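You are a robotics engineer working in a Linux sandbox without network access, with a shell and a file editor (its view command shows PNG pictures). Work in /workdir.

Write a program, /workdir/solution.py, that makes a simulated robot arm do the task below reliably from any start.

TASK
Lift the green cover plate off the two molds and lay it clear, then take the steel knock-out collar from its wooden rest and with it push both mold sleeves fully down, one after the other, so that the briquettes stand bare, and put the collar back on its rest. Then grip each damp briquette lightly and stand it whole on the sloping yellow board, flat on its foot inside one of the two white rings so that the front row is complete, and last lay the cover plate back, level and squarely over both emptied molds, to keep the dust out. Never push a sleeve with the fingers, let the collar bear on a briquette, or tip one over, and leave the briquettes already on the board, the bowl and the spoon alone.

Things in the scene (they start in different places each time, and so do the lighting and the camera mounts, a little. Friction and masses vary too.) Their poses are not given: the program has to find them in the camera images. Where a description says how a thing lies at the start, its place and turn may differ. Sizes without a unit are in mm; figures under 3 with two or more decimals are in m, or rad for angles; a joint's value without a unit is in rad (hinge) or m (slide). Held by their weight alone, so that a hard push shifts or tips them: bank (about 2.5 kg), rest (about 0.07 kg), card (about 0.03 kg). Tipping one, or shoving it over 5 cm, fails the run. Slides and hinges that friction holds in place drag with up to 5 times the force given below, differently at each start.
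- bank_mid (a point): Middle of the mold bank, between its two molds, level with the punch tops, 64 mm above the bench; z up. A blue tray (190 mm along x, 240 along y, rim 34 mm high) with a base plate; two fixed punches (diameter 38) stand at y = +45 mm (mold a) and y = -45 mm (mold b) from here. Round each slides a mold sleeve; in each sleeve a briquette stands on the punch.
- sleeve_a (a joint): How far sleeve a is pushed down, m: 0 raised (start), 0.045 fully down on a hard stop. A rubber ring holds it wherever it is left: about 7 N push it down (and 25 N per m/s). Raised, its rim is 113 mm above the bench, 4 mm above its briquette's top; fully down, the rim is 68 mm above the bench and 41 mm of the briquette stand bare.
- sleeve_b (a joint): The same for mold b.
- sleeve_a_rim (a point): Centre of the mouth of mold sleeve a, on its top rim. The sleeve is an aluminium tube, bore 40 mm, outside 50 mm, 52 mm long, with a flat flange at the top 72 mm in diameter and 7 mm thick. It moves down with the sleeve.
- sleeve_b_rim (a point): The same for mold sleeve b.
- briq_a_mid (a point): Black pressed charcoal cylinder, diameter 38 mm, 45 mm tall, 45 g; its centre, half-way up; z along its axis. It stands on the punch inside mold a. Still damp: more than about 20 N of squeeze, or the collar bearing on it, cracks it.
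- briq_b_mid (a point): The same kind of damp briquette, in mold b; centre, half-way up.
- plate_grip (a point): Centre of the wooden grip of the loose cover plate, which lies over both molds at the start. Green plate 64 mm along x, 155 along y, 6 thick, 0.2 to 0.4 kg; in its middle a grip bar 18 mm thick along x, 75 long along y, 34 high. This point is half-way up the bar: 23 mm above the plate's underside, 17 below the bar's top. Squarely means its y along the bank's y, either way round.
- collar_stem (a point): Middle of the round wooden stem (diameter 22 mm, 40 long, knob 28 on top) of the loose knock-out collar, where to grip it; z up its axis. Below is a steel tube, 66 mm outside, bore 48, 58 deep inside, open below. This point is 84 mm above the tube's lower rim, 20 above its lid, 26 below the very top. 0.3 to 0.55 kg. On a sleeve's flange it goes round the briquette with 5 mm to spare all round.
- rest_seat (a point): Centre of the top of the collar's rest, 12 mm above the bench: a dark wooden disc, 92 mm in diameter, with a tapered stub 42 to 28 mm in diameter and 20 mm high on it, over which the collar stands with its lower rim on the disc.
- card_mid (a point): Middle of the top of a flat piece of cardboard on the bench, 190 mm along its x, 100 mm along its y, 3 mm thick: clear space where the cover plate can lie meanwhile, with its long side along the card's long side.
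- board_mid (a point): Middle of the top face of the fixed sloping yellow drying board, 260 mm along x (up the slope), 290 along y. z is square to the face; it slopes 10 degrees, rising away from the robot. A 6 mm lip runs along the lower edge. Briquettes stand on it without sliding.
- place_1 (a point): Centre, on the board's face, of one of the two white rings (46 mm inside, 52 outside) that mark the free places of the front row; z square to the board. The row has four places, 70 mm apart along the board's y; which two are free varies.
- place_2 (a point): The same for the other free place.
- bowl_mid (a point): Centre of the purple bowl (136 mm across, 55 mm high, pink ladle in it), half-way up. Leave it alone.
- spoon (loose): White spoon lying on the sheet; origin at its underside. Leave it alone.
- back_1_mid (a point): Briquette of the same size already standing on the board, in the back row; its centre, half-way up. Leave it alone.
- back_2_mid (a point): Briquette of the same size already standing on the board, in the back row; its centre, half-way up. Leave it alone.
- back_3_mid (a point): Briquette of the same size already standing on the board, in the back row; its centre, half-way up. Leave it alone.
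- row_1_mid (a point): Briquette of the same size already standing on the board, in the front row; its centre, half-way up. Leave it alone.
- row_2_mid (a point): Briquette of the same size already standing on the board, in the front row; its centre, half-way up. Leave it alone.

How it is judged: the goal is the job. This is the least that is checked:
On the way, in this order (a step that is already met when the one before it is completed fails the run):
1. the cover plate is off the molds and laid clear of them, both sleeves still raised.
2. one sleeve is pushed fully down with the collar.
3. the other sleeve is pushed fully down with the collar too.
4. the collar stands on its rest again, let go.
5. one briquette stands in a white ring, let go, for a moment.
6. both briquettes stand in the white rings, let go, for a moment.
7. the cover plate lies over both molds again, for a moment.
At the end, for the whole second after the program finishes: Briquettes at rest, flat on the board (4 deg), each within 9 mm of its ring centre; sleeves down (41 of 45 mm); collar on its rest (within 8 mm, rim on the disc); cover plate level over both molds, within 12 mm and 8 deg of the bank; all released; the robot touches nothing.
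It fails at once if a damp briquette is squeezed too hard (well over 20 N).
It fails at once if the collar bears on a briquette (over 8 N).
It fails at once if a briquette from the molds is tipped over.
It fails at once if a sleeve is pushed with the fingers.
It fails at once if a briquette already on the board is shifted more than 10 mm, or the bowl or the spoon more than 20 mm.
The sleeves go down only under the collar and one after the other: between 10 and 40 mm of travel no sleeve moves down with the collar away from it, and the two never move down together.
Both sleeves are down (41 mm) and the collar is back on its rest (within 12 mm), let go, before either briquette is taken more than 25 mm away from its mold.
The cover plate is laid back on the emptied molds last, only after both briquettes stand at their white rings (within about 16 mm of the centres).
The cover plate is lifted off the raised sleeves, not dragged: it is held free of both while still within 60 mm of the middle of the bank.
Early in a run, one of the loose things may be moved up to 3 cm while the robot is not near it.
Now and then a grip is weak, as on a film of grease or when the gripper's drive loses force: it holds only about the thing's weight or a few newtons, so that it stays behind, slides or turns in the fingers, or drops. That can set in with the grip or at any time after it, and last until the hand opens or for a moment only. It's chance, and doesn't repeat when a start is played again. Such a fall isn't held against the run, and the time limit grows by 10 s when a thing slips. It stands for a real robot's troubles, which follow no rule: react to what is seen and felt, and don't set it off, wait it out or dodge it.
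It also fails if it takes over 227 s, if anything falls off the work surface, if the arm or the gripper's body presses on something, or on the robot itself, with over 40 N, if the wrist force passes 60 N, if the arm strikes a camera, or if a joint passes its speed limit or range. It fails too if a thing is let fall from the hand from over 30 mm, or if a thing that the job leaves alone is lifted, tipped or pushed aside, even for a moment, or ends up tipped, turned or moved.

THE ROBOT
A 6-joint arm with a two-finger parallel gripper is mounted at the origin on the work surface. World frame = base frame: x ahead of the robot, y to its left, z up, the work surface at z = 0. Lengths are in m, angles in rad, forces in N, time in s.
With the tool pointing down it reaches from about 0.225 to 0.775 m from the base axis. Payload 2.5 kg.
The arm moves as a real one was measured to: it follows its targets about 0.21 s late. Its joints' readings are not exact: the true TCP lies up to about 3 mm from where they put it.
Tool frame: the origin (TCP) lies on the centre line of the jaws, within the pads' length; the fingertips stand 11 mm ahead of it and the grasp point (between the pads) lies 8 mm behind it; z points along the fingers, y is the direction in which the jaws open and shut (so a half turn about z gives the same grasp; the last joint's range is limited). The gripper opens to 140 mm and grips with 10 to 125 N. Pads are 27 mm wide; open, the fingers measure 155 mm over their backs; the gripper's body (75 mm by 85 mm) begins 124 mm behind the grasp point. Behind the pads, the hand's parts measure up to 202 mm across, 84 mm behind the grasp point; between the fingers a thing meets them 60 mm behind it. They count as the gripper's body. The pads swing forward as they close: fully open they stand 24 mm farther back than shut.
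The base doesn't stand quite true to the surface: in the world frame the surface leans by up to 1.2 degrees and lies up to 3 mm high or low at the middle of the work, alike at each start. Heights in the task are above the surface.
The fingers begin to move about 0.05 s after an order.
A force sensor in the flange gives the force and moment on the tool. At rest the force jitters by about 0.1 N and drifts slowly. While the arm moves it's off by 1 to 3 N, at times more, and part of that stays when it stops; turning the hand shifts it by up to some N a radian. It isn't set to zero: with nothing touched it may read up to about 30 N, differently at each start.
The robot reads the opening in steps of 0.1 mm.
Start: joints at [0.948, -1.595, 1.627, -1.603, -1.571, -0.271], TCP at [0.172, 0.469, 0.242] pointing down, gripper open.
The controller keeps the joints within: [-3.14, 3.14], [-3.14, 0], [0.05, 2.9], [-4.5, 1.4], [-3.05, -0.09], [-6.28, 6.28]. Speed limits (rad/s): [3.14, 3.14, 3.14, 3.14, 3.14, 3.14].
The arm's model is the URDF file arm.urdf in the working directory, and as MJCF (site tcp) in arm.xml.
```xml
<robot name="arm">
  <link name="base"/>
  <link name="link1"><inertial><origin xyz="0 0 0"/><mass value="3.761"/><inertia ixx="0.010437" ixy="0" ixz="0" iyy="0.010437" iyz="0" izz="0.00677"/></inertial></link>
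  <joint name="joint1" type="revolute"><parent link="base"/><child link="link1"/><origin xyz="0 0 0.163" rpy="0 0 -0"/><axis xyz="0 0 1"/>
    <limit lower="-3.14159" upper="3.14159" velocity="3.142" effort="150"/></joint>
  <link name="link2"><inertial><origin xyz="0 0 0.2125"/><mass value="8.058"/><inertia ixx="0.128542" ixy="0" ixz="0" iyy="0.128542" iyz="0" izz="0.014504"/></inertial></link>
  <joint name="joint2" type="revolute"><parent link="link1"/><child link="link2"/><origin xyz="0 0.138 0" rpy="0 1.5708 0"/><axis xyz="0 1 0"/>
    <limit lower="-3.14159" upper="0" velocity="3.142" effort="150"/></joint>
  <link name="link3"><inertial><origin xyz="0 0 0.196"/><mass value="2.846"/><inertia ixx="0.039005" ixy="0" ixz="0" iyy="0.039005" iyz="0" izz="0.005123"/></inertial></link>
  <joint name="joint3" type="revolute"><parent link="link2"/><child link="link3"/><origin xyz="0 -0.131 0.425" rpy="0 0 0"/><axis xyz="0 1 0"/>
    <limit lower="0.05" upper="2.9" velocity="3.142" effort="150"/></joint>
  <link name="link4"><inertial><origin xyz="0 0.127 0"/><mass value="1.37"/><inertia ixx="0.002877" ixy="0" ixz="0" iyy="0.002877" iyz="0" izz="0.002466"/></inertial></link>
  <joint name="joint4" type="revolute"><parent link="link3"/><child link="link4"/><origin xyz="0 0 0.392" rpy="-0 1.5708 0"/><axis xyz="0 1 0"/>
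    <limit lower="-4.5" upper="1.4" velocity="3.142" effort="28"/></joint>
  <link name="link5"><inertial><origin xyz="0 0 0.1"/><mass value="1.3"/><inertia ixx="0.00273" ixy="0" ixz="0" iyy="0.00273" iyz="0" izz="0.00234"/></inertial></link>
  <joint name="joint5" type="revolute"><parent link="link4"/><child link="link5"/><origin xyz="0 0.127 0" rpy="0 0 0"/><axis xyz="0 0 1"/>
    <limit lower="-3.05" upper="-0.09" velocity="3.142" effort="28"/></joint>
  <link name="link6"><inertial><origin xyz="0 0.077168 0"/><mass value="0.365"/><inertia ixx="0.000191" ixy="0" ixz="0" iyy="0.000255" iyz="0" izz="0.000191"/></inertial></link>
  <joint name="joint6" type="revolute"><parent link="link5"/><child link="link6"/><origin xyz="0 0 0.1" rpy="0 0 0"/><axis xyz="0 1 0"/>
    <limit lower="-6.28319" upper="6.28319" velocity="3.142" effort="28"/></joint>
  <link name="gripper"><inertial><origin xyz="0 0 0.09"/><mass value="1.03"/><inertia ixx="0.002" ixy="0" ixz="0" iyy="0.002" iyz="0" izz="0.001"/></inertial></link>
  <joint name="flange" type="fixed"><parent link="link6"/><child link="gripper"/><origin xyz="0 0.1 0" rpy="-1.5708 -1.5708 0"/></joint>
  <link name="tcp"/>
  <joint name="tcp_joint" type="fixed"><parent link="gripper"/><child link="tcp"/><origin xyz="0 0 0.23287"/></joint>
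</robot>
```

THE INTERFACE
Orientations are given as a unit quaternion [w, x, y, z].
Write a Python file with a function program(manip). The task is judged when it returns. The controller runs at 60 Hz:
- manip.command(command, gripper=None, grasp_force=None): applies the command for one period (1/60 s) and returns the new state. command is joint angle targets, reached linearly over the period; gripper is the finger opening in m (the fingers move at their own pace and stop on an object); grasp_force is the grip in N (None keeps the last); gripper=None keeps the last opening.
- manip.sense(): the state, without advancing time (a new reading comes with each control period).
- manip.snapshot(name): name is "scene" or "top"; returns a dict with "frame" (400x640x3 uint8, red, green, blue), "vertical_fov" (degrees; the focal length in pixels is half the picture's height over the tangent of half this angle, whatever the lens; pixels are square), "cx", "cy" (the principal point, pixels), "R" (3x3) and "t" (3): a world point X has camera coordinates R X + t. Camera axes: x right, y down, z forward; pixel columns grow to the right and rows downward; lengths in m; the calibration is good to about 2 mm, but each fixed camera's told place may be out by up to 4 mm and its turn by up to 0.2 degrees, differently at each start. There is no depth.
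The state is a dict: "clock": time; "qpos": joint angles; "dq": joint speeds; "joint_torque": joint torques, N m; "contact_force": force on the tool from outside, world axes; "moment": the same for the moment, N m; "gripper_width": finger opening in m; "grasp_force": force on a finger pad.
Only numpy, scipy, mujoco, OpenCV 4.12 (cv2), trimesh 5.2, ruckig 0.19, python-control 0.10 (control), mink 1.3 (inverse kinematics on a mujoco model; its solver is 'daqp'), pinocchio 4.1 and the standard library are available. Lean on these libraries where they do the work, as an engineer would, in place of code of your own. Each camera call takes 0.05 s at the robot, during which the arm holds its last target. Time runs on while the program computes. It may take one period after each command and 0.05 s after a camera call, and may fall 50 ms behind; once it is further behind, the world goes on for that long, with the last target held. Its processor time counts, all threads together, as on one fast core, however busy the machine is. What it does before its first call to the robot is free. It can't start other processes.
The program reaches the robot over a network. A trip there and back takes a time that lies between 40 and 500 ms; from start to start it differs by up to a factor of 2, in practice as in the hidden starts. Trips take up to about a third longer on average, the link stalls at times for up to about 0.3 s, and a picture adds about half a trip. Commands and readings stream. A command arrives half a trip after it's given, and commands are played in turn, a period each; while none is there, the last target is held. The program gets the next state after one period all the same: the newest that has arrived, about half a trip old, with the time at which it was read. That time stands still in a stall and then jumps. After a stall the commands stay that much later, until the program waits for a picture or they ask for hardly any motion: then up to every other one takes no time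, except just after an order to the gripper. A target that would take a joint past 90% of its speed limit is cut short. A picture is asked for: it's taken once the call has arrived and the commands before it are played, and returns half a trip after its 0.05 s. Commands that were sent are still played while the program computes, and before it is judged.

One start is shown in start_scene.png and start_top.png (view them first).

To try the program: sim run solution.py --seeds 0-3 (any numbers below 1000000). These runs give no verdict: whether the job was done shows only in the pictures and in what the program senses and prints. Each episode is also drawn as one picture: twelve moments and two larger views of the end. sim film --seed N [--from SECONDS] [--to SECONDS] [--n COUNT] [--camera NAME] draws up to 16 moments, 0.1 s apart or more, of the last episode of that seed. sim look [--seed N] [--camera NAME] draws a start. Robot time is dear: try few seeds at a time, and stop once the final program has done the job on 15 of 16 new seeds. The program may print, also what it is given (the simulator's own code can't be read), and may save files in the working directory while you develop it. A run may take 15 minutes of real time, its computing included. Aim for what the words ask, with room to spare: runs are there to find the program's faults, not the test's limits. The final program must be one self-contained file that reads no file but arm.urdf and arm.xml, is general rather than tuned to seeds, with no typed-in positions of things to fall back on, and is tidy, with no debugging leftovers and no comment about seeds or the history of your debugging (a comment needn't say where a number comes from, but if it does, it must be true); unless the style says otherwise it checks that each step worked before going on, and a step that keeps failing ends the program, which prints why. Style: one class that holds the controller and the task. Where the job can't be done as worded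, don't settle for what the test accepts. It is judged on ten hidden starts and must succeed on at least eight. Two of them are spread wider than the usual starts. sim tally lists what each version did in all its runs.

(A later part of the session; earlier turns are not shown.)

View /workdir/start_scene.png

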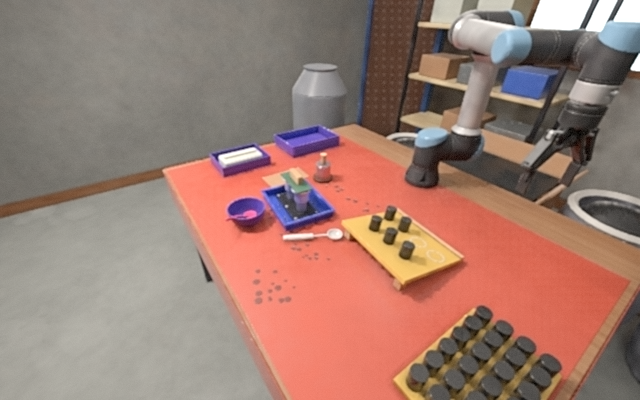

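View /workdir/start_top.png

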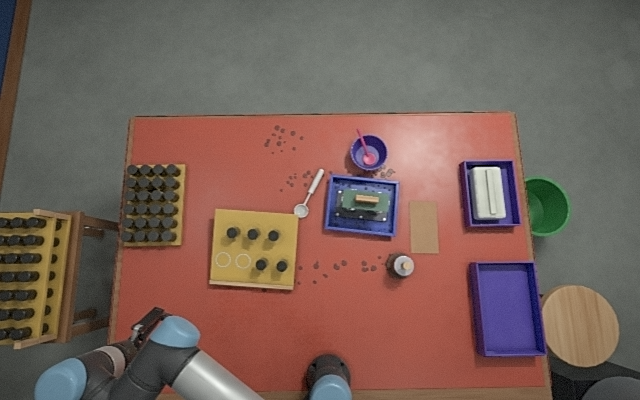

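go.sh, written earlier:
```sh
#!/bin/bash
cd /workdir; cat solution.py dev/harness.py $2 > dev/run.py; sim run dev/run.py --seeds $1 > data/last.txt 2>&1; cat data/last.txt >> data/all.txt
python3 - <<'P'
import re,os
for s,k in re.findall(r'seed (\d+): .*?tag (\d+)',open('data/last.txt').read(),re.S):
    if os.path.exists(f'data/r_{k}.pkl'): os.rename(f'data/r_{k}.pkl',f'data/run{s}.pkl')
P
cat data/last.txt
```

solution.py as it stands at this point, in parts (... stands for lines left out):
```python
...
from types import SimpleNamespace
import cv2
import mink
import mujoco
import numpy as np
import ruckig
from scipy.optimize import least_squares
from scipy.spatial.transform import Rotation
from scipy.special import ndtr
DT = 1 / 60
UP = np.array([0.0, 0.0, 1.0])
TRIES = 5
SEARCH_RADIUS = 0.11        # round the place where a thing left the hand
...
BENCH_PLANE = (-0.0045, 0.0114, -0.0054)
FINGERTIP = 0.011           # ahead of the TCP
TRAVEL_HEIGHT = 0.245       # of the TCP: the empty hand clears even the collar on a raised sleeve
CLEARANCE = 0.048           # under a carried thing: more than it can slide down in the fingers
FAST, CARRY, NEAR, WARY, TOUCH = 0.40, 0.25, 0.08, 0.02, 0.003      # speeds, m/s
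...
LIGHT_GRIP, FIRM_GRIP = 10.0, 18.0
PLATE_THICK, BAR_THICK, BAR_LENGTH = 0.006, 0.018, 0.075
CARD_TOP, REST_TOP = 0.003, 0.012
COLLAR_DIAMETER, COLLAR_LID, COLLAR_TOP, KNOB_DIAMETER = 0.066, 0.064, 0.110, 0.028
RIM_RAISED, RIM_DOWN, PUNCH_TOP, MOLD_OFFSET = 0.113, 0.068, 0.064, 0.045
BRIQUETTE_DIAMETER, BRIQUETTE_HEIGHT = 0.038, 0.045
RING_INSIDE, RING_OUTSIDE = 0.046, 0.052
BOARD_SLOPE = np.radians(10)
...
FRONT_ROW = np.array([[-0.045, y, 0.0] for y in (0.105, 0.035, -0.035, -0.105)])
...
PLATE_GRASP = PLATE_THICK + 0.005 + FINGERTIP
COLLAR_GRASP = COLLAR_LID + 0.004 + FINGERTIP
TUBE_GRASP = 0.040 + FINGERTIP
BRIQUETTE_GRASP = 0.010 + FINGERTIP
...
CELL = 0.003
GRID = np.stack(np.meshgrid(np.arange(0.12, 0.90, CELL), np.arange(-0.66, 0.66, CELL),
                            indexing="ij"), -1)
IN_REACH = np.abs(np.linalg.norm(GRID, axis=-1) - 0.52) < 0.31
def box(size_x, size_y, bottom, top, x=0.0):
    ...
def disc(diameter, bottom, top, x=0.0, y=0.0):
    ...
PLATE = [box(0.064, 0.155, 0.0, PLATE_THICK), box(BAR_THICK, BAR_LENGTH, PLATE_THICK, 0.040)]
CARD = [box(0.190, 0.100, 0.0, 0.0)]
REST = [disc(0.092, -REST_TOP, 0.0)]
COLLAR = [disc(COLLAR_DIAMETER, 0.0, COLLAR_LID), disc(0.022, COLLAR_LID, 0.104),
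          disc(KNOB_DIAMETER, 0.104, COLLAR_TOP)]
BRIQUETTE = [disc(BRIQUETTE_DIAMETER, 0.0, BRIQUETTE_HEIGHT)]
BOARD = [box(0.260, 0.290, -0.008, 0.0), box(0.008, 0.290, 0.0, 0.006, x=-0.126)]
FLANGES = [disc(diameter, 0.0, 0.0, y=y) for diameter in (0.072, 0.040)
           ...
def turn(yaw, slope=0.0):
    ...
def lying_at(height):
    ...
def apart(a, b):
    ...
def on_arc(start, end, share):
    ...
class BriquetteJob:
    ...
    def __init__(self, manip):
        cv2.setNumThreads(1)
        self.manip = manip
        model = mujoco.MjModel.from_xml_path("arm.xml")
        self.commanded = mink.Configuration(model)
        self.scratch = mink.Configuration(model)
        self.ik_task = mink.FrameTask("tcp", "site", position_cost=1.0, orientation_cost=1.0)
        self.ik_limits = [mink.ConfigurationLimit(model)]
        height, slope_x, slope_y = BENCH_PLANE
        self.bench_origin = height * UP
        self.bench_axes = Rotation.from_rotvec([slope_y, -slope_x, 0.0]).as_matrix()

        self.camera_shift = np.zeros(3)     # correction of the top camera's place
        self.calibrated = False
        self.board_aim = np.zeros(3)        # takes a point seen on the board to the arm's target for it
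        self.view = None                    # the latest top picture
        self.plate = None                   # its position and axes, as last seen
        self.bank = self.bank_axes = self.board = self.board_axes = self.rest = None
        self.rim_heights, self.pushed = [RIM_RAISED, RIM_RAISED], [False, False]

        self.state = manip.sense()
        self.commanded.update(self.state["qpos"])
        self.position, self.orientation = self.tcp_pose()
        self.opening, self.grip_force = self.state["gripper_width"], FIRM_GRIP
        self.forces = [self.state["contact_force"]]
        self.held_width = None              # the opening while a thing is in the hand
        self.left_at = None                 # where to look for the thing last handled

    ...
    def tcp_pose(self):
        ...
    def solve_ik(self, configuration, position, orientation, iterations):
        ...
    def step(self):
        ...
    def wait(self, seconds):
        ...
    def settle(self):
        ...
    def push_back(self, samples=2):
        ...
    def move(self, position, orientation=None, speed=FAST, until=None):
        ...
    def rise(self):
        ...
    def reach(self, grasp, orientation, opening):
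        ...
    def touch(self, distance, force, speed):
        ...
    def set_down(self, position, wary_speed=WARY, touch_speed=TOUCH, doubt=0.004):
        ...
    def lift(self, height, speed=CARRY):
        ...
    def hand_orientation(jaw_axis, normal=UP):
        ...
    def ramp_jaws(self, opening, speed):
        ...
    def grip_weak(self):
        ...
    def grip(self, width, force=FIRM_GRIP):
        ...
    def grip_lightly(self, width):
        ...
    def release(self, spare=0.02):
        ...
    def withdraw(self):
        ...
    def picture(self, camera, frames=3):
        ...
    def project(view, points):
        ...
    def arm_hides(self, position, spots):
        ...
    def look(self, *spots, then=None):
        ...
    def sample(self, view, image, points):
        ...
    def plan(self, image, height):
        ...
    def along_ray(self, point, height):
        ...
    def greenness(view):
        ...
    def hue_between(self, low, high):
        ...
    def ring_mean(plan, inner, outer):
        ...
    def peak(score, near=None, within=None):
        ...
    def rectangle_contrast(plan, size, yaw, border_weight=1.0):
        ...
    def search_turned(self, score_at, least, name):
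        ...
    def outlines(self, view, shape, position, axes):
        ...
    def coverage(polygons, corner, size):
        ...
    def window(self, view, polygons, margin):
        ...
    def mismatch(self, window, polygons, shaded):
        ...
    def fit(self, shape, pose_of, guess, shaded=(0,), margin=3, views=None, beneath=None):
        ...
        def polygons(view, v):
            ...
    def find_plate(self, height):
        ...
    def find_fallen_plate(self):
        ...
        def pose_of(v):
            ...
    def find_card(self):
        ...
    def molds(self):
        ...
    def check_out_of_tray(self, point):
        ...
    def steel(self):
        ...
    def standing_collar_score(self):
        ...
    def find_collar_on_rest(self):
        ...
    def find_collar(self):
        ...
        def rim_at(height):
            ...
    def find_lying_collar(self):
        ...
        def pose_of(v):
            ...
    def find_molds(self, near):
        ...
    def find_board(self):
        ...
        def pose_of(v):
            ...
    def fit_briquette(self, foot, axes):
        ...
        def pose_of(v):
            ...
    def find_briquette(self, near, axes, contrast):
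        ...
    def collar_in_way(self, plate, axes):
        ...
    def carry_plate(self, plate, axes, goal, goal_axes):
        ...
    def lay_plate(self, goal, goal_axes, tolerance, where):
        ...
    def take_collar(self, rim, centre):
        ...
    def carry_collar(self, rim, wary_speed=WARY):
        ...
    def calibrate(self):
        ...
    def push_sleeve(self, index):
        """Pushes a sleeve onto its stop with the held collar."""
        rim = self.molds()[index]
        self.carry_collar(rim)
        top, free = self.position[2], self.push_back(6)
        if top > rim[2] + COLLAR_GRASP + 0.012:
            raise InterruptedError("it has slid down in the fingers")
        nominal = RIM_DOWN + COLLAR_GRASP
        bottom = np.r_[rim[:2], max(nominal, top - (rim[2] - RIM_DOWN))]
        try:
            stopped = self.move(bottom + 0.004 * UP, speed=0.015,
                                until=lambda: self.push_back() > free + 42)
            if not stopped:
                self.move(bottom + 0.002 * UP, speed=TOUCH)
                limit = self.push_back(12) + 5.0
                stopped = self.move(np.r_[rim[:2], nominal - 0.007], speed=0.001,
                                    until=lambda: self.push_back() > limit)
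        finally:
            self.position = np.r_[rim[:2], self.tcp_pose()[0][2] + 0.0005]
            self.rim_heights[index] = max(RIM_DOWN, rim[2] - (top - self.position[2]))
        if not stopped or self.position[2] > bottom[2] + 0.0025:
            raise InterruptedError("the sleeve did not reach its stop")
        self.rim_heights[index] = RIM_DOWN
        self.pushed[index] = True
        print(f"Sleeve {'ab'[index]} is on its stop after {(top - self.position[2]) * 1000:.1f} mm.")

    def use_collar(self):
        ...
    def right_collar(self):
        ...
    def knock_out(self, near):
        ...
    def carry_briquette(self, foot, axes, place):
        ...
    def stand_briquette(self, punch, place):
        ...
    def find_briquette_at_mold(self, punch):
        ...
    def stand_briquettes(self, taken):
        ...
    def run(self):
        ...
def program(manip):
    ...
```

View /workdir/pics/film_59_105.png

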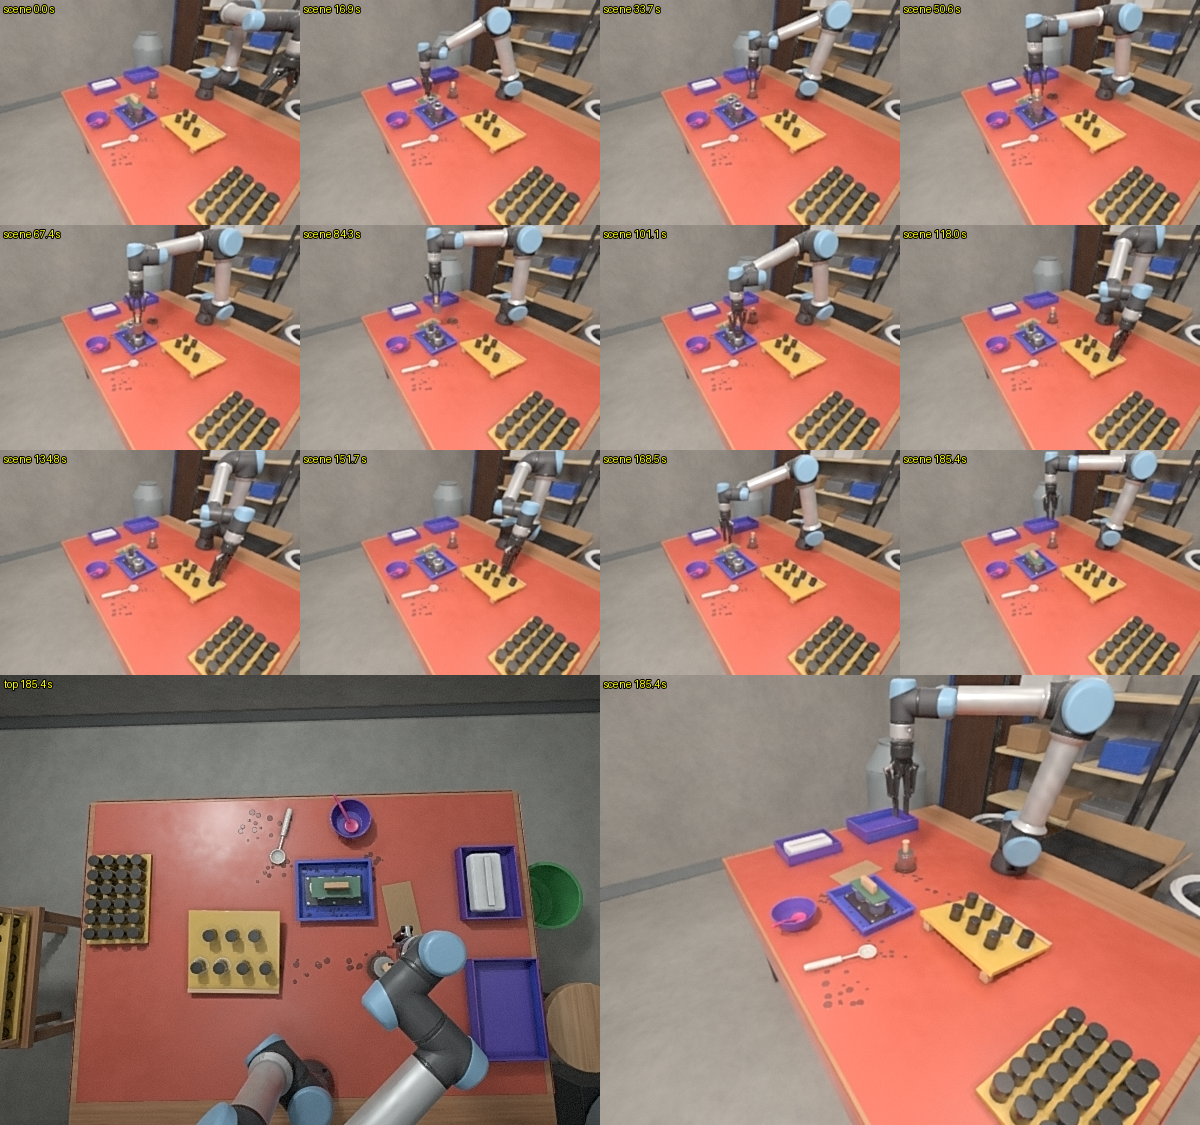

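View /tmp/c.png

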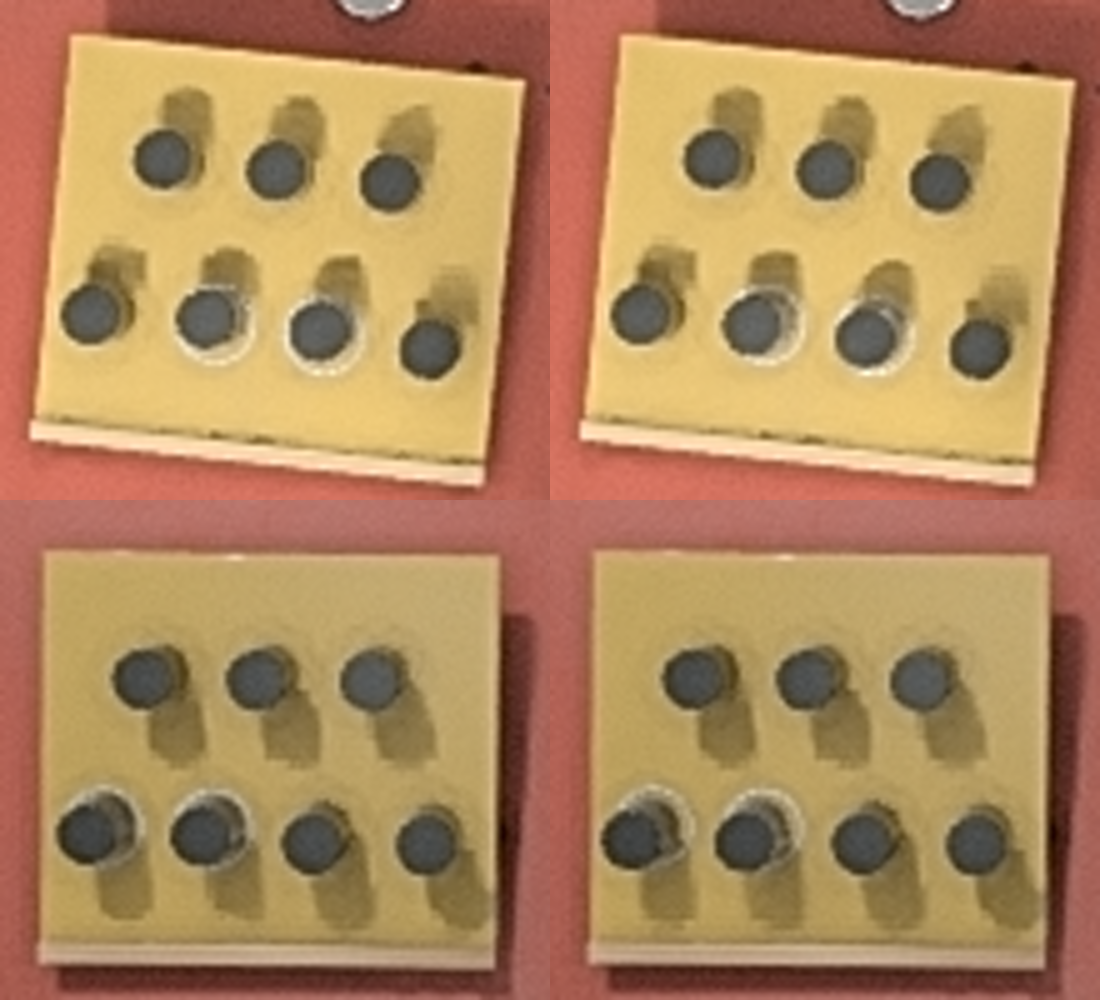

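```bash
cd /workdir && md5sum solution.py && sim run solution.py --seeds 108-115 2>&1 | tee dev/acc2.txt
```

```text
c73789402a94eda78ac427b89eb04935  solution.py
seed 108: ran (155.12 s, 1.62 s of it while the program computed)
  peaks (forces smoothed over 0.04 s; joint_speed as a share of its limit): {'wrist_N': 12.79, 'joint_speed': 0.68}
  printed:
    The cover plate lies on the card, 7.2 mm and 0.0 deg off.
    Sleeve a is on its stop after 44.9 mm.
    Sleeve b is on its stop after 44.8 mm.
    The collar is on its rest, 2.0 mm off.
    A briquette stands in its ring, 1.0 mm off.
    A briquette stands in its ring, 0.2 mm off.
    The cover plate lies over the molds, 1.5 mm and 0.6 deg off.
    Job done.
seed 109: ran (157.87 s, 1.79 s of it while the program computed)
  peaks (forces smoothed over 0.04 s; joint_speed as a share of its limit): {'wrist_N': 14.2, 'joint_speed': 0.68}
  printed:
    The cover plate lies on the card, 12.6 mm and 0.7 deg off.
    Sleeve a is on its stop after 44.9 mm.
    Sleeve b is on its stop after 44.9 mm.
    The collar is on its rest, 1.5 mm off.
    A briquette stands in its ring, 1.4 mm off.
    A briquette stands in its ring, 0.5 mm off.
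    The cover plate lies over the molds, 1.0 mm and 0.6 deg off.
    Job done.
seed 110: ran (154.17 s, 1.8 s of it while the program computed)
  peaks (forces smoothed over 0.04 s; joint_speed as a share of its limit): {'wrist_N': 12.43, 'joint_speed': 0.57}
  printed:
    The cover plate lies on the card, 8.4 mm and 0.2 deg off.
    Sleeve a is on its stop after 44.9 mm.
    Sleeve b is on its stop after 44.9 mm.
    The collar is on its rest, 2.3 mm off.
    A briquette stands in its ring, 1.5 mm off.
    A briquette stands in its ring, 0.5 mm off.
    The cover plate lies over the molds, 1.7 mm and 0.1 deg off.
    Job done.
seed 111: ran (132.42 s, 1.37 s of it while the program computed)
  peaks (forces smoothed over 0.04 s; joint_speed as a share of its limit): {'wrist_N': 13.72, 'joint_speed': 0.58}
  printed:
    The cover plate lies on the card, 9.5 mm and 0.1 deg off.
    Collar: the sleeve did not reach its stop.
    Collar: the sleeve did not reach its stop.
    Collar: the sleeve did not reach its stop.
    Collar: the sleeve did not reach its stop.
    Collar: the sleeve did not reach its stop.
    Stopped: the sleeves could not be knocked out and the collar put back.
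seed 112: ran (163.03 s, 2.13 s of it while the program computed)
  peaks (forces smoothed over 0.04 s; joint_speed as a share of its limit): {'wrist_N': 12.78, 'joint_speed': 0.69}
  printed:
    The cover plate lies on the card, 7.7 mm and 0.3 deg off.
    Sleeve a is on its stop after 44.9 mm.
    Sleeve b is on its stop after 44.9 mm.
    The collar is on its rest, 1.5 mm off.
    A briquette stands in its ring, 1.2 mm off.
    A briquette stands in its ring, 0.9 mm off.
    The cover plate lies over the molds, 0.8 mm and 0.3 deg off.
    Job done.
seed 113: ran (157.27 s, 1.92 s of it while the program computed)
  peaks (forces smoothed over 0.04 s; joint_speed as a share of its limit): {'wrist_N': 13.09, 'joint_speed': 0.57}
  printed:
    The cover plate lies on the card, 1.6 mm and 0.2 deg off.
    Sleeve a is on its stop after 44.9 mm.
    Sleeve b is on its stop after 44.9 mm.
    The collar is on its rest, 2.5 mm off.
    A briquette stands in its ring, 3.5 mm off.
    A briquette stands in its ring, 0.3 mm off.
    The cover plate lies over the molds, 0.8 mm and 0.2 deg off.
    Job done.
seed 114: ran (156.16 s, 1.95 s of it while the program computed)
  peaks (forces smoothed over 0.04 s; joint_speed as a share of its limit): {'wrist_N': 12.84, 'joint_speed': 0.71}
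  printed:
    The cover plate lies on the card, 9.6 mm and 0.8 deg off.
    Sleeve a is on its stop after 44.8 mm.
    Sleeve b is on its stop after 44.9 mm.
    The collar is on its rest, 1.9 mm off.
    A briquette stands in its ring, 1.7 mm off.
    A briquette stands in its ring, 0.8 mm off.
    The cover plate lies over the molds, 1.5 mm and 0.7 deg off.
    Job done.
seed 115: ran (153.61 s, 1.51 s of it while the program computed)
  peaks (forces smoothed over 0.04 s; joint_speed as a share of its limit): {'wrist_N': 12.46, 'joint_speed': 0.64}
  printed:
    The cover plate lies on the card, 3.6 mm and 0.1 deg off.
    Sleeve a is on its stop after 44.8 mm.
    Sleeve b is on its stop after 44.8 mm.
    The collar is on its rest, 1.6 mm off.
    A briquette stands in its ring, 2.3 mm off.
    A briquette stands in its ring, 0.6 mm off.
    The cover plate lies over the molds, 2.1 mm and 0.2 deg off.
    Job done.
seed 108 drawn, picture: /workdir/pics/film_67_108.png
seed 109 drawn, picture: /workdir/pics/film_67_109.png
seed 110 drawn, picture: /workdir/pics/film_67_110.png
seed 111 drawn, picture: /workdir/pics/film_67_111.png
seed 112 drawn, picture: /workdir/pics/film_67_112.png
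seed 113 drawn, picture: /workdir/pics/film_67_113.png
seed 114 drawn, picture: /workdir/pics/film_67_114.png
seed 115 drawn, picture: /workdir/pics/film_67_115.png
8 run
```

```bash
cd /workdir && cat dev/go.sh; cat dev/t5.py; cat dev/harness.py 2>/dev/null | head -80; ls dev
```

View /workdir/pics/film_67_111.png

```text
#!/bin/bash
cd /workdir; cat solution.py dev/harness.py $2 > dev/run.py; sim run dev/run.py --seeds $1 > data/last.txt 2>&1; cat data/last.txt >> data/all.txt
python3 - <<'P'
import re,os
for s,k in re.findall(r'seed (\d+): .*?tag (\d+)',open('data/last.txt').read(),re.S):
    if os.path.exists(f'data/r_{k}.pkl'): os.rename(f'data/r_{k}.pkl',f'data/run{s}.pkl')
P
cat data/last.txt
from rv import *
import matplotlib.pyplot as plt
cases=eval(sys.argv[1])
f,ax=plt.subplots(len(cases),3,figsize=(19,2.6*len(cases)),squeeze=False)
for (s,a,b),x in zip(cases,ax):
    L=run(s)['log']; L=L[(L[:,0]>a)&(L[:,0]<b)]; t=L[:,0]; Z=[]
    for l in L: J.state['qpos']=l[4:10]; Z.append(J.tcp_pose()[0])
    Z=np.array(Z); x[0].plot(t,L[:,10:13]-L[0,10:13]); x[0].set_title(str(s)); x[0].twinx().plot(t,Z[:,2]*1e3,'k:'); x[1].plot(t,L[:,16]*1e3,t,L[:,17]); x[1].grid(); x[2].plot(t,L[:,13:16]-L[0,13:16])
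plt.tight_layout(); plt.savefig('/tmp/p.png',dpi=90)

# ---- dev harness
import pickle, os, traceback, functools
class Dev(BriquetteJob):
    def __init__(s,m):
        s.log=[]; s.views=[]; s.ev=[]; super().__init__(m); s.tag='%d'%int(abs(s.state['contact_force'][0])*1e6); print('tag',s.tag); s.g0=None
    def step(s):
        try: super().step()
        finally:
            st=s.state
            if s.held_width is None: s.g0=None
            elif s.g0 is None: s.g0=st['grasp_force']
            elif abs(max(st['grasp_force'],1)/s.g0-1)>.12: print('%.2f GRIP CHANGE f %.1f->%.1f w %.1f'%(st['clock'],s.g0,st['grasp_force'],st['gripper_width']*1e3),fmt(s.position)); s.g0=max(st['grasp_force'],1)
            s.log.append(np.r_[st['clock'],s.position,st['qpos'],st['contact_force'],st['moment'],st['gripper_width'],st['grasp_force'],s.opening])
    def picture(s,c,*a,**k):
        v=super().picture(c,*a,**k); s.views.append((s.state['clock'],c,v.eye,v.matrix,(v.rgb*255*4).astype(np.uint16))); return v
    def dump(s):
        pickle.dump(dict(log=np.array(s.log),views=s.views,ev=s.ev,attrs={k:getattr(s,k) for k in('bank','bank_axes','board','board_axes','rest','camera_shift')}),open('data/r_%s.pkl'%s.tag,'wb'))
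def fmt(r):
    if r is None: return ''
    if isinstance(r,tuple): return ' '.join(fmt(x) for x in r)
    if isinstance(r,np.ndarray): return 'yaw%.1f/z%.1f'%(np.degrees(np.arctan2(r[1,0],r[0,0])),np.degrees(np.arccos(min(1,abs(r[2,2]))))) if r.shape==(3,3) else str((r*1e3).round(1).tolist())
    return '%.4f'%r if isinstance(r,float) else str(r)
def wrap(n):
    f=getattr(BriquetteJob,n)
    def g(s,*a,**k):
        p0=s.position.copy(); r=f(s,*a,**k); x=''
        if n=='grip_lightly': x='gave '+fmt(s.position-p0)
        if n=='set_down': x='at '+fmt(s.position)+' dz %.1f'%((s.position-a[0])[2]*1e3)
        if n=='push_sleeve': x='z %.1f'%(s.position[2]*1e3)
        if n=='calibrate': x='shift '+fmt(s.camera_shift)
        if n=='find_briquette': x='off '+fmt(r-a[0]) if r is not None else ''
        s.ev.append((s.state['clock'],n,r)); print('%.1f'%s.state['clock'],n,fmt(r),x); return r
    setattr(Dev,n,g)
for n in dir(BriquetteJob):
    if n.startswith(('find_','calibrate','push_sleeve')) or n in('set_down','grip_lightly'): wrap(n)
def program(m):
    j=Dev(m)
    try: j.run(); print('Job done.')
    except RuntimeError as e: print('Stopped',e)
    except Exception: traceback.print_exc()
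    finally:
        j.picture('top',1); j.picture('scene',1); j.dump()
acc1.txt
acc1b.txt
acc2.txt
before_tidy.py
collect.py
drop.py
drop2.py
drop3.py
ed.py
go.sh
gt.py
harness.py
pl.py
probe.py
run.py
rv.py
t1.py
t10.py
t2.py
t3.py
t4.py
t5.py
t6.py
t7.py
t8.py
t9.py
util.py
v2.py
vis.py
```

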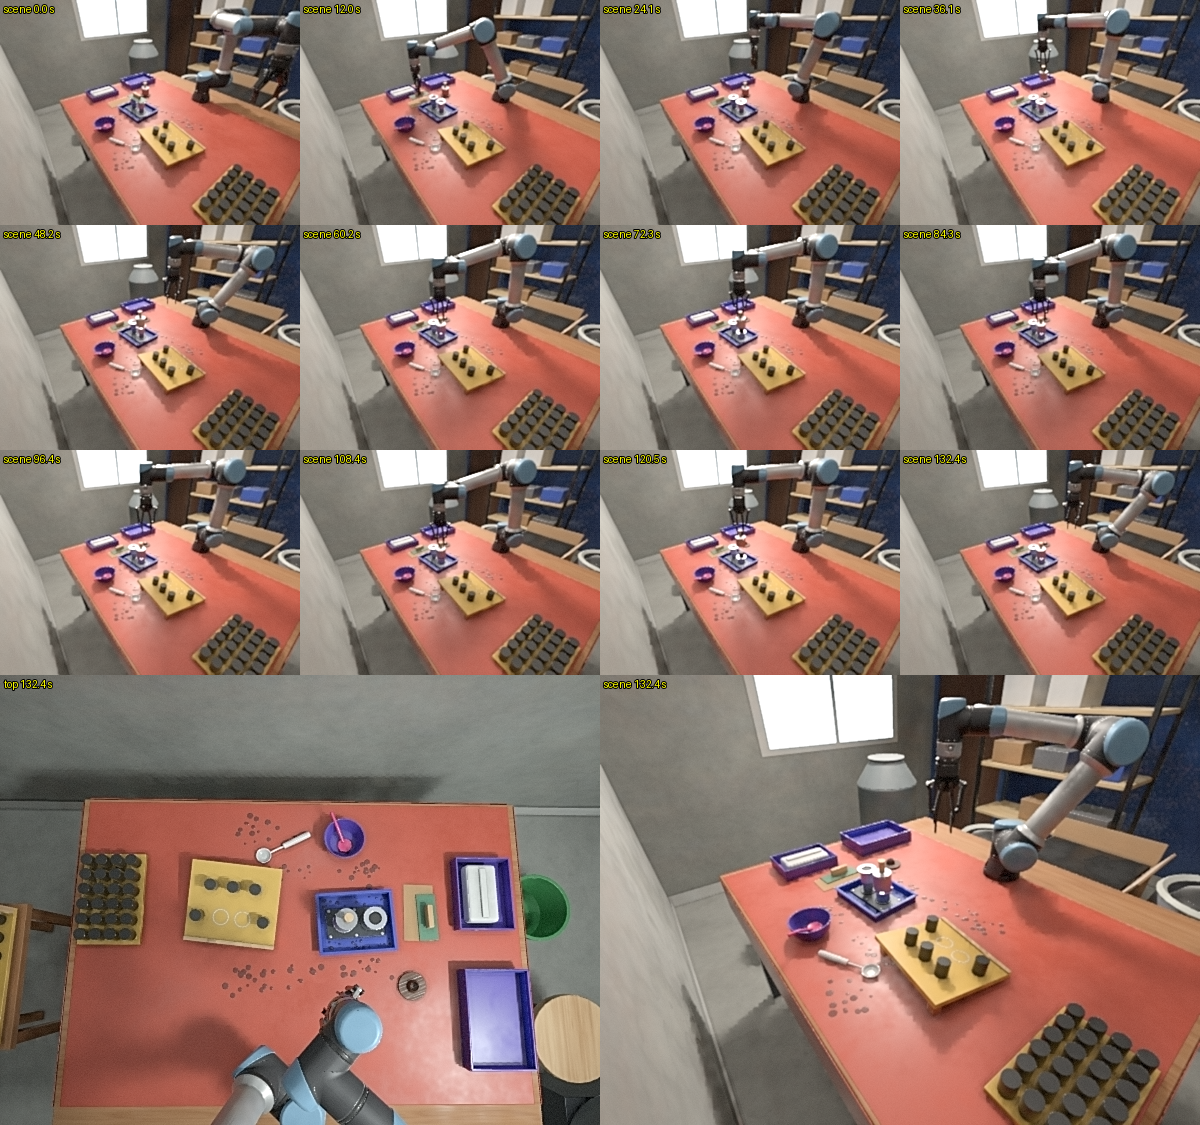

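```bash
cd /workdir && dev/go.sh 111 && cd dev && python3 t5.py "[(111,50,67),(111,70,85)]"
```

View /tmp/p.png

```text
seed 111: ran (153.78 s, 1.47 s of it while the program computed)
  peaks (forces smoothed over 0.04 s; joint_speed as a share of its limit): {'wrist_N': 13.8, 'joint_speed': 0.66}
  printed:
    tag 5186937
    0.0 find_plate [524.7, -181.1, 113.0] yaw3.6/z0.0 
    0.0 find_card [559.0, -396.7, 3.0] yaw-1.8/z0.0 
    0.0 find_collar_on_rest [319.4, -360.2, 12.0] 
    0.0 find_board [580.3, 216.6, 43.0] yaw-6.3/z10.0 [0.0, 3000.0] 
    3.9 find_plate [525.0, -181.2, 113.0] yaw3.8/z0.0 
    15.67 GRIP CHANGE f 18.1->20.2 w 17.1 [559.0, -396.7, 28.0]
    16.0 set_down  at [559.0, -396.7, 28.7] dz 3.7
    20.1 find_plate [551.1, -402.0, 3.0] yaw88.2/z0.0 
    The cover plate lies on the card, 9.5 mm and 0.1 deg off.
    22.1 find_collar_on_rest [319.4, -360.2, 12.0] 
    22.1 find_molds [525.0, -181.1, 0.0] yaw3.5/z0.0 
    43.5 set_down  at [522.2, -136.1, 192.1] dz 0.1
    46.8 find_collar [522.8, -141.7, 113.0] 
    50.2 calibrate  shift [-0.6, 5.5, 0.0]
    57.2 set_down  at [521.6, -130.6, 192.3] dz 0.3
    Sleeve a is on its stop after 44.9 mm.
    64.2 push_sleeve  z 147.5
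    72.1 set_down  at [527.2, -220.4, 192.5] dz 0.5
    Sleeve b is on its stop after 44.9 mm.
    79.2 push_sleeve  z 147.5
    88.8 set_down  at [319.4, -360.2, 91.7] dz 0.7
    92.6 find_collar [317.7, -358.9, 12.0] 
    The collar is on its rest, 2.1 mm off.
    98.3 grip_lightly  gave [0.0, 0.0, 0.0]
    108.8 set_down  at [535.5, 262.2, 58.0] dz 2.1
    112.9 find_briquette [542.6, 261.9, 35.8] off [3.2, 0.1, 0.6]
    A briquette stands in its ring, 3.2 mm off.
    118.2 grip_lightly  gave [0.0, 0.0, 0.0]
    128.9 set_down  at [524.7, 192.5, 57.2] dz 1.9
    132.8 find_briquette [532.2, 192.7, 35.3] off [0.4, 0.5, 0.1]
    A briquette stands in its ring, 0.7 mm off.
    133.6 find_plate [542.9, -416.5, 3.0] yaw-87.5/z0.0 
    148.0 set_down  at [524.4, -175.5, 89.9] dz -0.1
    151.9 find_plate [524.7, -176.6, 68.0] yaw3.2/z0.0 
    The cover plate lies over the molds, 1.1 mm and 0.3 deg off.
    Job done.
seed 111 drawn, picture: /workdir/pics/film_68_111.png
1 run
```

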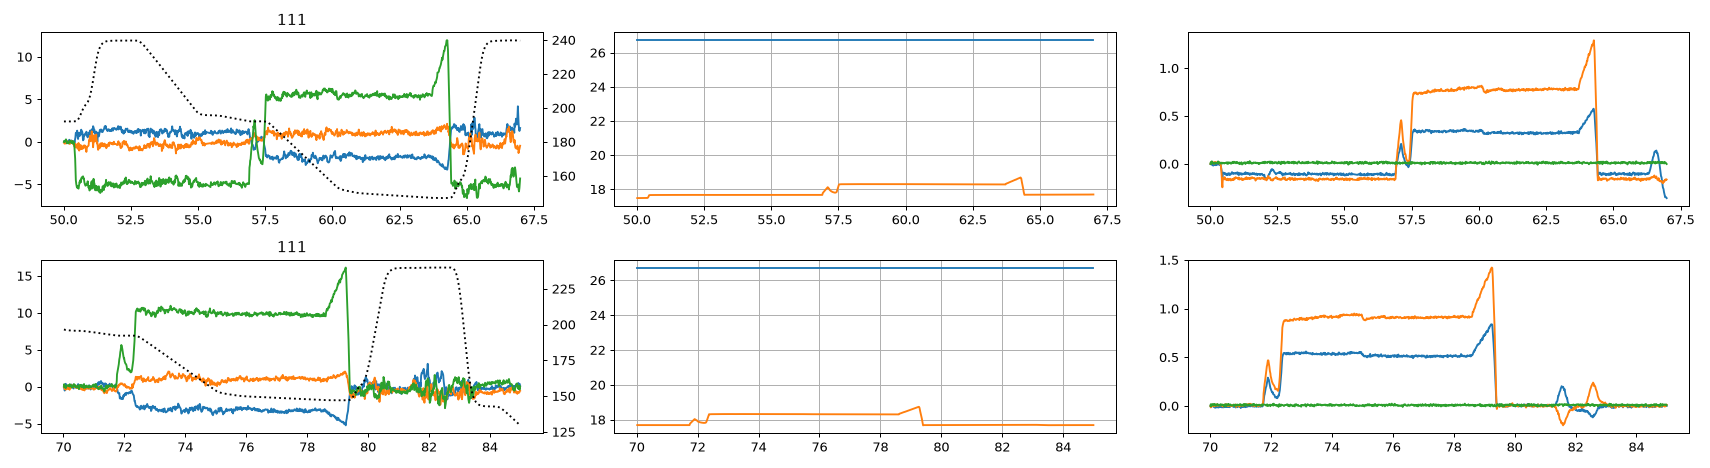

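```bash
cd /workdir && cat > dev/weakpush.py <<'E'

class Dev2(Dev):
    pushing=None; n=0
    def push_sleeve(s,i):
        s.pushing=i
        try: return Dev.push_sleeve(s,i)
        finally: s.pushing=None; print('  rims',s.rim_heights)
    def step(s):
        # jaws go slack for about a second near the end of the first stroke on each sleeve
        d=s.__dict__.setdefault('slack',{})
        if s.pushing is not None and s.pushing not in d and s.position[2]<(0.1535,0.1525)[s.pushing]:
            d[s.pushing]=1; s.n=(45,75)[s.pushing]; s.keep=s.opening; print('slack at',s.state['clock'])
        if s.n:
            s.n-=1; s.opening=0.029 if s.n else s.keep
        Dev.step(s)
    def stand_briquettes(s,t): raise RuntimeError('end of test')
Dev_=Dev
def program(m):
    j=Dev2(m)
    try: j.run()
    except RuntimeError as e: print('Stopped',e)
    except Exception: traceback.print_exc()
    finally: j.dump()
E
dev/go.sh 111 dev/weakpush.py | sed -n '/calibrate/,$p'; cd dev; python3 t5.py "[(111,55,67),(111,70,85)]"
```

View /tmp/p.png

```text
    51.6 calibrate  shift [-0.6, 5.5, 0.0]
    58.7 set_down  at [521.6, -130.6, 192.3] dz 0.3
    slack at 61.35
    61.48 GRIP CHANGE f 17.5->0.4 w 27.5 [521.6, -130.6, 152.0]
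    61.78 GRIP CHANGE f 1.0->1.3 w 29.0 [521.6, -130.6, 150.7]
    61.81 GRIP CHANGE f 1.3->2.6 w 29.0 [521.6, -130.6, 150.7]
    61.82 GRIP CHANGE f 2.6->3.2 w 29.0 [521.6, -130.6, 150.6]
    62.21 GRIP CHANGE f 3.2->2.5 w 28.1 [521.6, -130.6, 149.5]
    62.22 GRIP CHANGE f 2.5->17.2 w 27.0 [521.6, -130.6, 149.4]
    69.72 GRIP CHANGE f 17.2->19.3 w 26.9 [521.6, -130.6, 141.9]
    Sleeve a is on its stop after 49.2 mm.
    69.8 push_sleeve  z 143.1
      rims [0.068, 0.113]
    slack at 69.8417
    69.96 GRIP CHANGE f 19.3->1.3 w 27.7 [521.6, -130.6, 145.1]
    69.97 GRIP CHANGE f 1.3->2.0 w 28.2 [521.6, -130.6, 145.1]
    69.99 GRIP CHANGE f 2.0->0.9 w 28.9 [521.6, -130.6, 145.2]
    71.20 GRIP CHANGE f 1.0->16.1 w 27.0 [521.6, -130.6, 145.9]
    71.5 set_down  at [521.6, -130.6, 146.9] dz 3.7
      rims [0.068, 0.113]
    Collar: the grip went weak.
    75.2 find_collar [521.4, -131.1, 68.0] 
    87.1 set_down  at [527.2, -220.4, 192.4] dz 0.4
    Sleeve b is on its stop after 44.9 mm.
    94.1 push_sleeve  z 147.5
      rims [0.068, 0.068]
    103.7 set_down  at [319.4, -360.2, 91.7] dz 0.7
    107.4 find_collar [317.9, -358.4, 12.0] 
    The collar is on its rest, 2.4 mm off.
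    Stopped end of test
seed 111 drawn, picture: /workdir/pics/film_69_111.png
1 run
```

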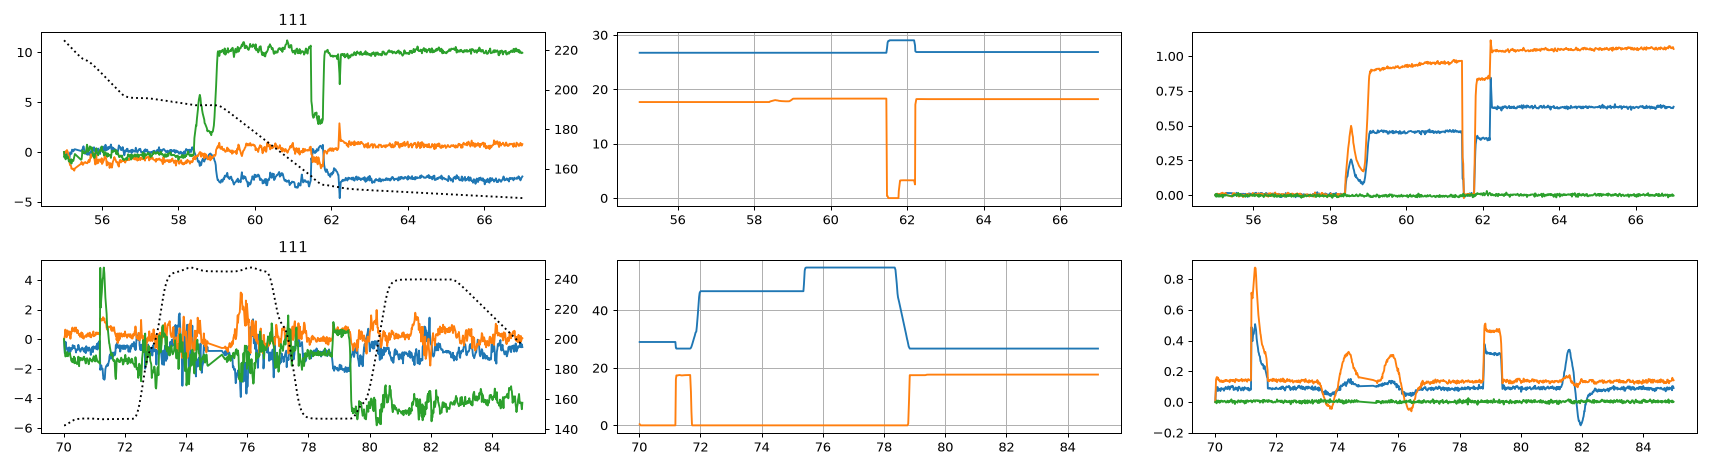

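```bash
cd /workdir && cp solution.py dev/before_drag.py && python3 - <<'E'
s=open('solution.py').read()
def rep(a,b):
    global s
    assert s.count(a)==1,a
    s=s.replace(a,b)
rep("""        self.rim_heights, self.pushed = [RIM_RAISED, RIM_RAISED], [False, False]
""","""        self.rim_heights, self.pushed = [RIM_RAISED, RIM_RAISED], [False, False]
        self.drags = [-np.inf, -np.inf]     # the highest steady force reading while each sleeve slid
""")
rep('''        """Pushes a sleeve onto its stop with the held collar."""
''','''        """Pushes a sleeve onto its stop with the held collar.

        The stop shows as a force well above the sleeve's drag, at the end of its travel."""
        def blocked():
            self.drags[index] = max(self.drags[index], self.push_back(30))
            return self.push_back() > free + 42

''')
rep("""            stopped = self.move(bottom + 0.004 * UP, speed=0.015,
                                until=lambda: self.push_back() > free + 42)
""","""            stopped = self.move(bottom + 0.004 * UP, speed=0.015, until=blocked)
""")
rep("""                limit = self.push_back(12) + 5.0
""","""                limit = min(self.drags[index] + 6.0, free + 46)
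""")
open('solution.py','w').write(s)
E
sed -i 's/s.position\[2\]<(0.1535,0.1525)\[s.pushing\]/s.position[2]<(0.1512,0.1500)[s.pushing] and s.position[1]*(1,-1)[s.pushing]>(-1,0.18)[s.pushing] and not s.pushed[s.pushing]/' dev/weakpush.py
cat dev/before_drag.py dev/harness.py dev/weakpush.py > dev/old.py
(sim run dev/old.py --seeds 111 > /tmp/old.txt 2>&1 ; dev/go.sh 111 dev/weakpush.py > /tmp/new.txt)
for f in old new; do echo == $f; grep -v "GRIP CH" /tmp/$f.txt | sed -n '1,2p;/calibrate/,$p'; done
```

```text
== old
seed 111: ran (96.97 s, 1.13 s of it while the program computed)
  peaks (forces smoothed over 0.04 s; joint_speed as a share of its limit): {'wrist_N': 13.02, 'joint_speed': 0.58}
    51.2 calibrate  shift [-0.6, 5.5, 0.0]
    57.6 set_down  at [521.6, -130.6, 194.4] dz 2.4
    slack at 61.4083
    Sleeve a is on its stop after 46.0 mm.
    65.7 push_sleeve  z 148.4
      rims [0.068, 0.113]
    73.3 set_down  at [527.2, -220.4, 193.4] dz 1.4
    slack at 77.2333
    Sleeve b is on its stop after 46.6 mm.
    82.0 push_sleeve  z 146.8
      rims [0.068, 0.068]
    91.8 set_down  at [319.4, -360.2, 91.0] dz 0.0
    95.6 find_collar [317.6, -358.8, 12.0] 
    The collar is on its rest, 2.3 mm off.
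    Stopped end of test
seed 111 drawn, picture: /workdir/pics/film_70_111.png
1 run
== new
seed 111: ran (104.23 s, 0.85 s of it while the program computed)
  peaks (forces smoothed over 0.04 s; joint_speed as a share of its limit): {'wrist_N': 15.6, 'joint_speed': 0.58}
    51.0 calibrate  shift [-0.6, 5.5, 0.0]
    58.1 set_down  at [521.6, -130.6, 192.3] dz 0.3
    slack at 60.9583
    Sleeve a is on its stop after 48.1 mm.
    68.3 push_sleeve  z 144.3
      rims [0.068, 0.113]
    77.3 set_down  at [527.2, -220.4, 189.4] dz -2.6
    slack at 80.2833
    Sleeve b is on its stop after 46.2 mm.
    88.0 push_sleeve  z 143.2
      rims [0.068, 0.068]
    99.1 set_down  at [319.4, -360.2, 87.4] dz -3.6
    102.9 find_collar [317.5, -358.8, 12.0] 
    The collar is on its rest, 2.4 mm off.
    Stopped end of test
seed 111 drawn, picture: /workdir/pics/film_71_111.png
1 run
```

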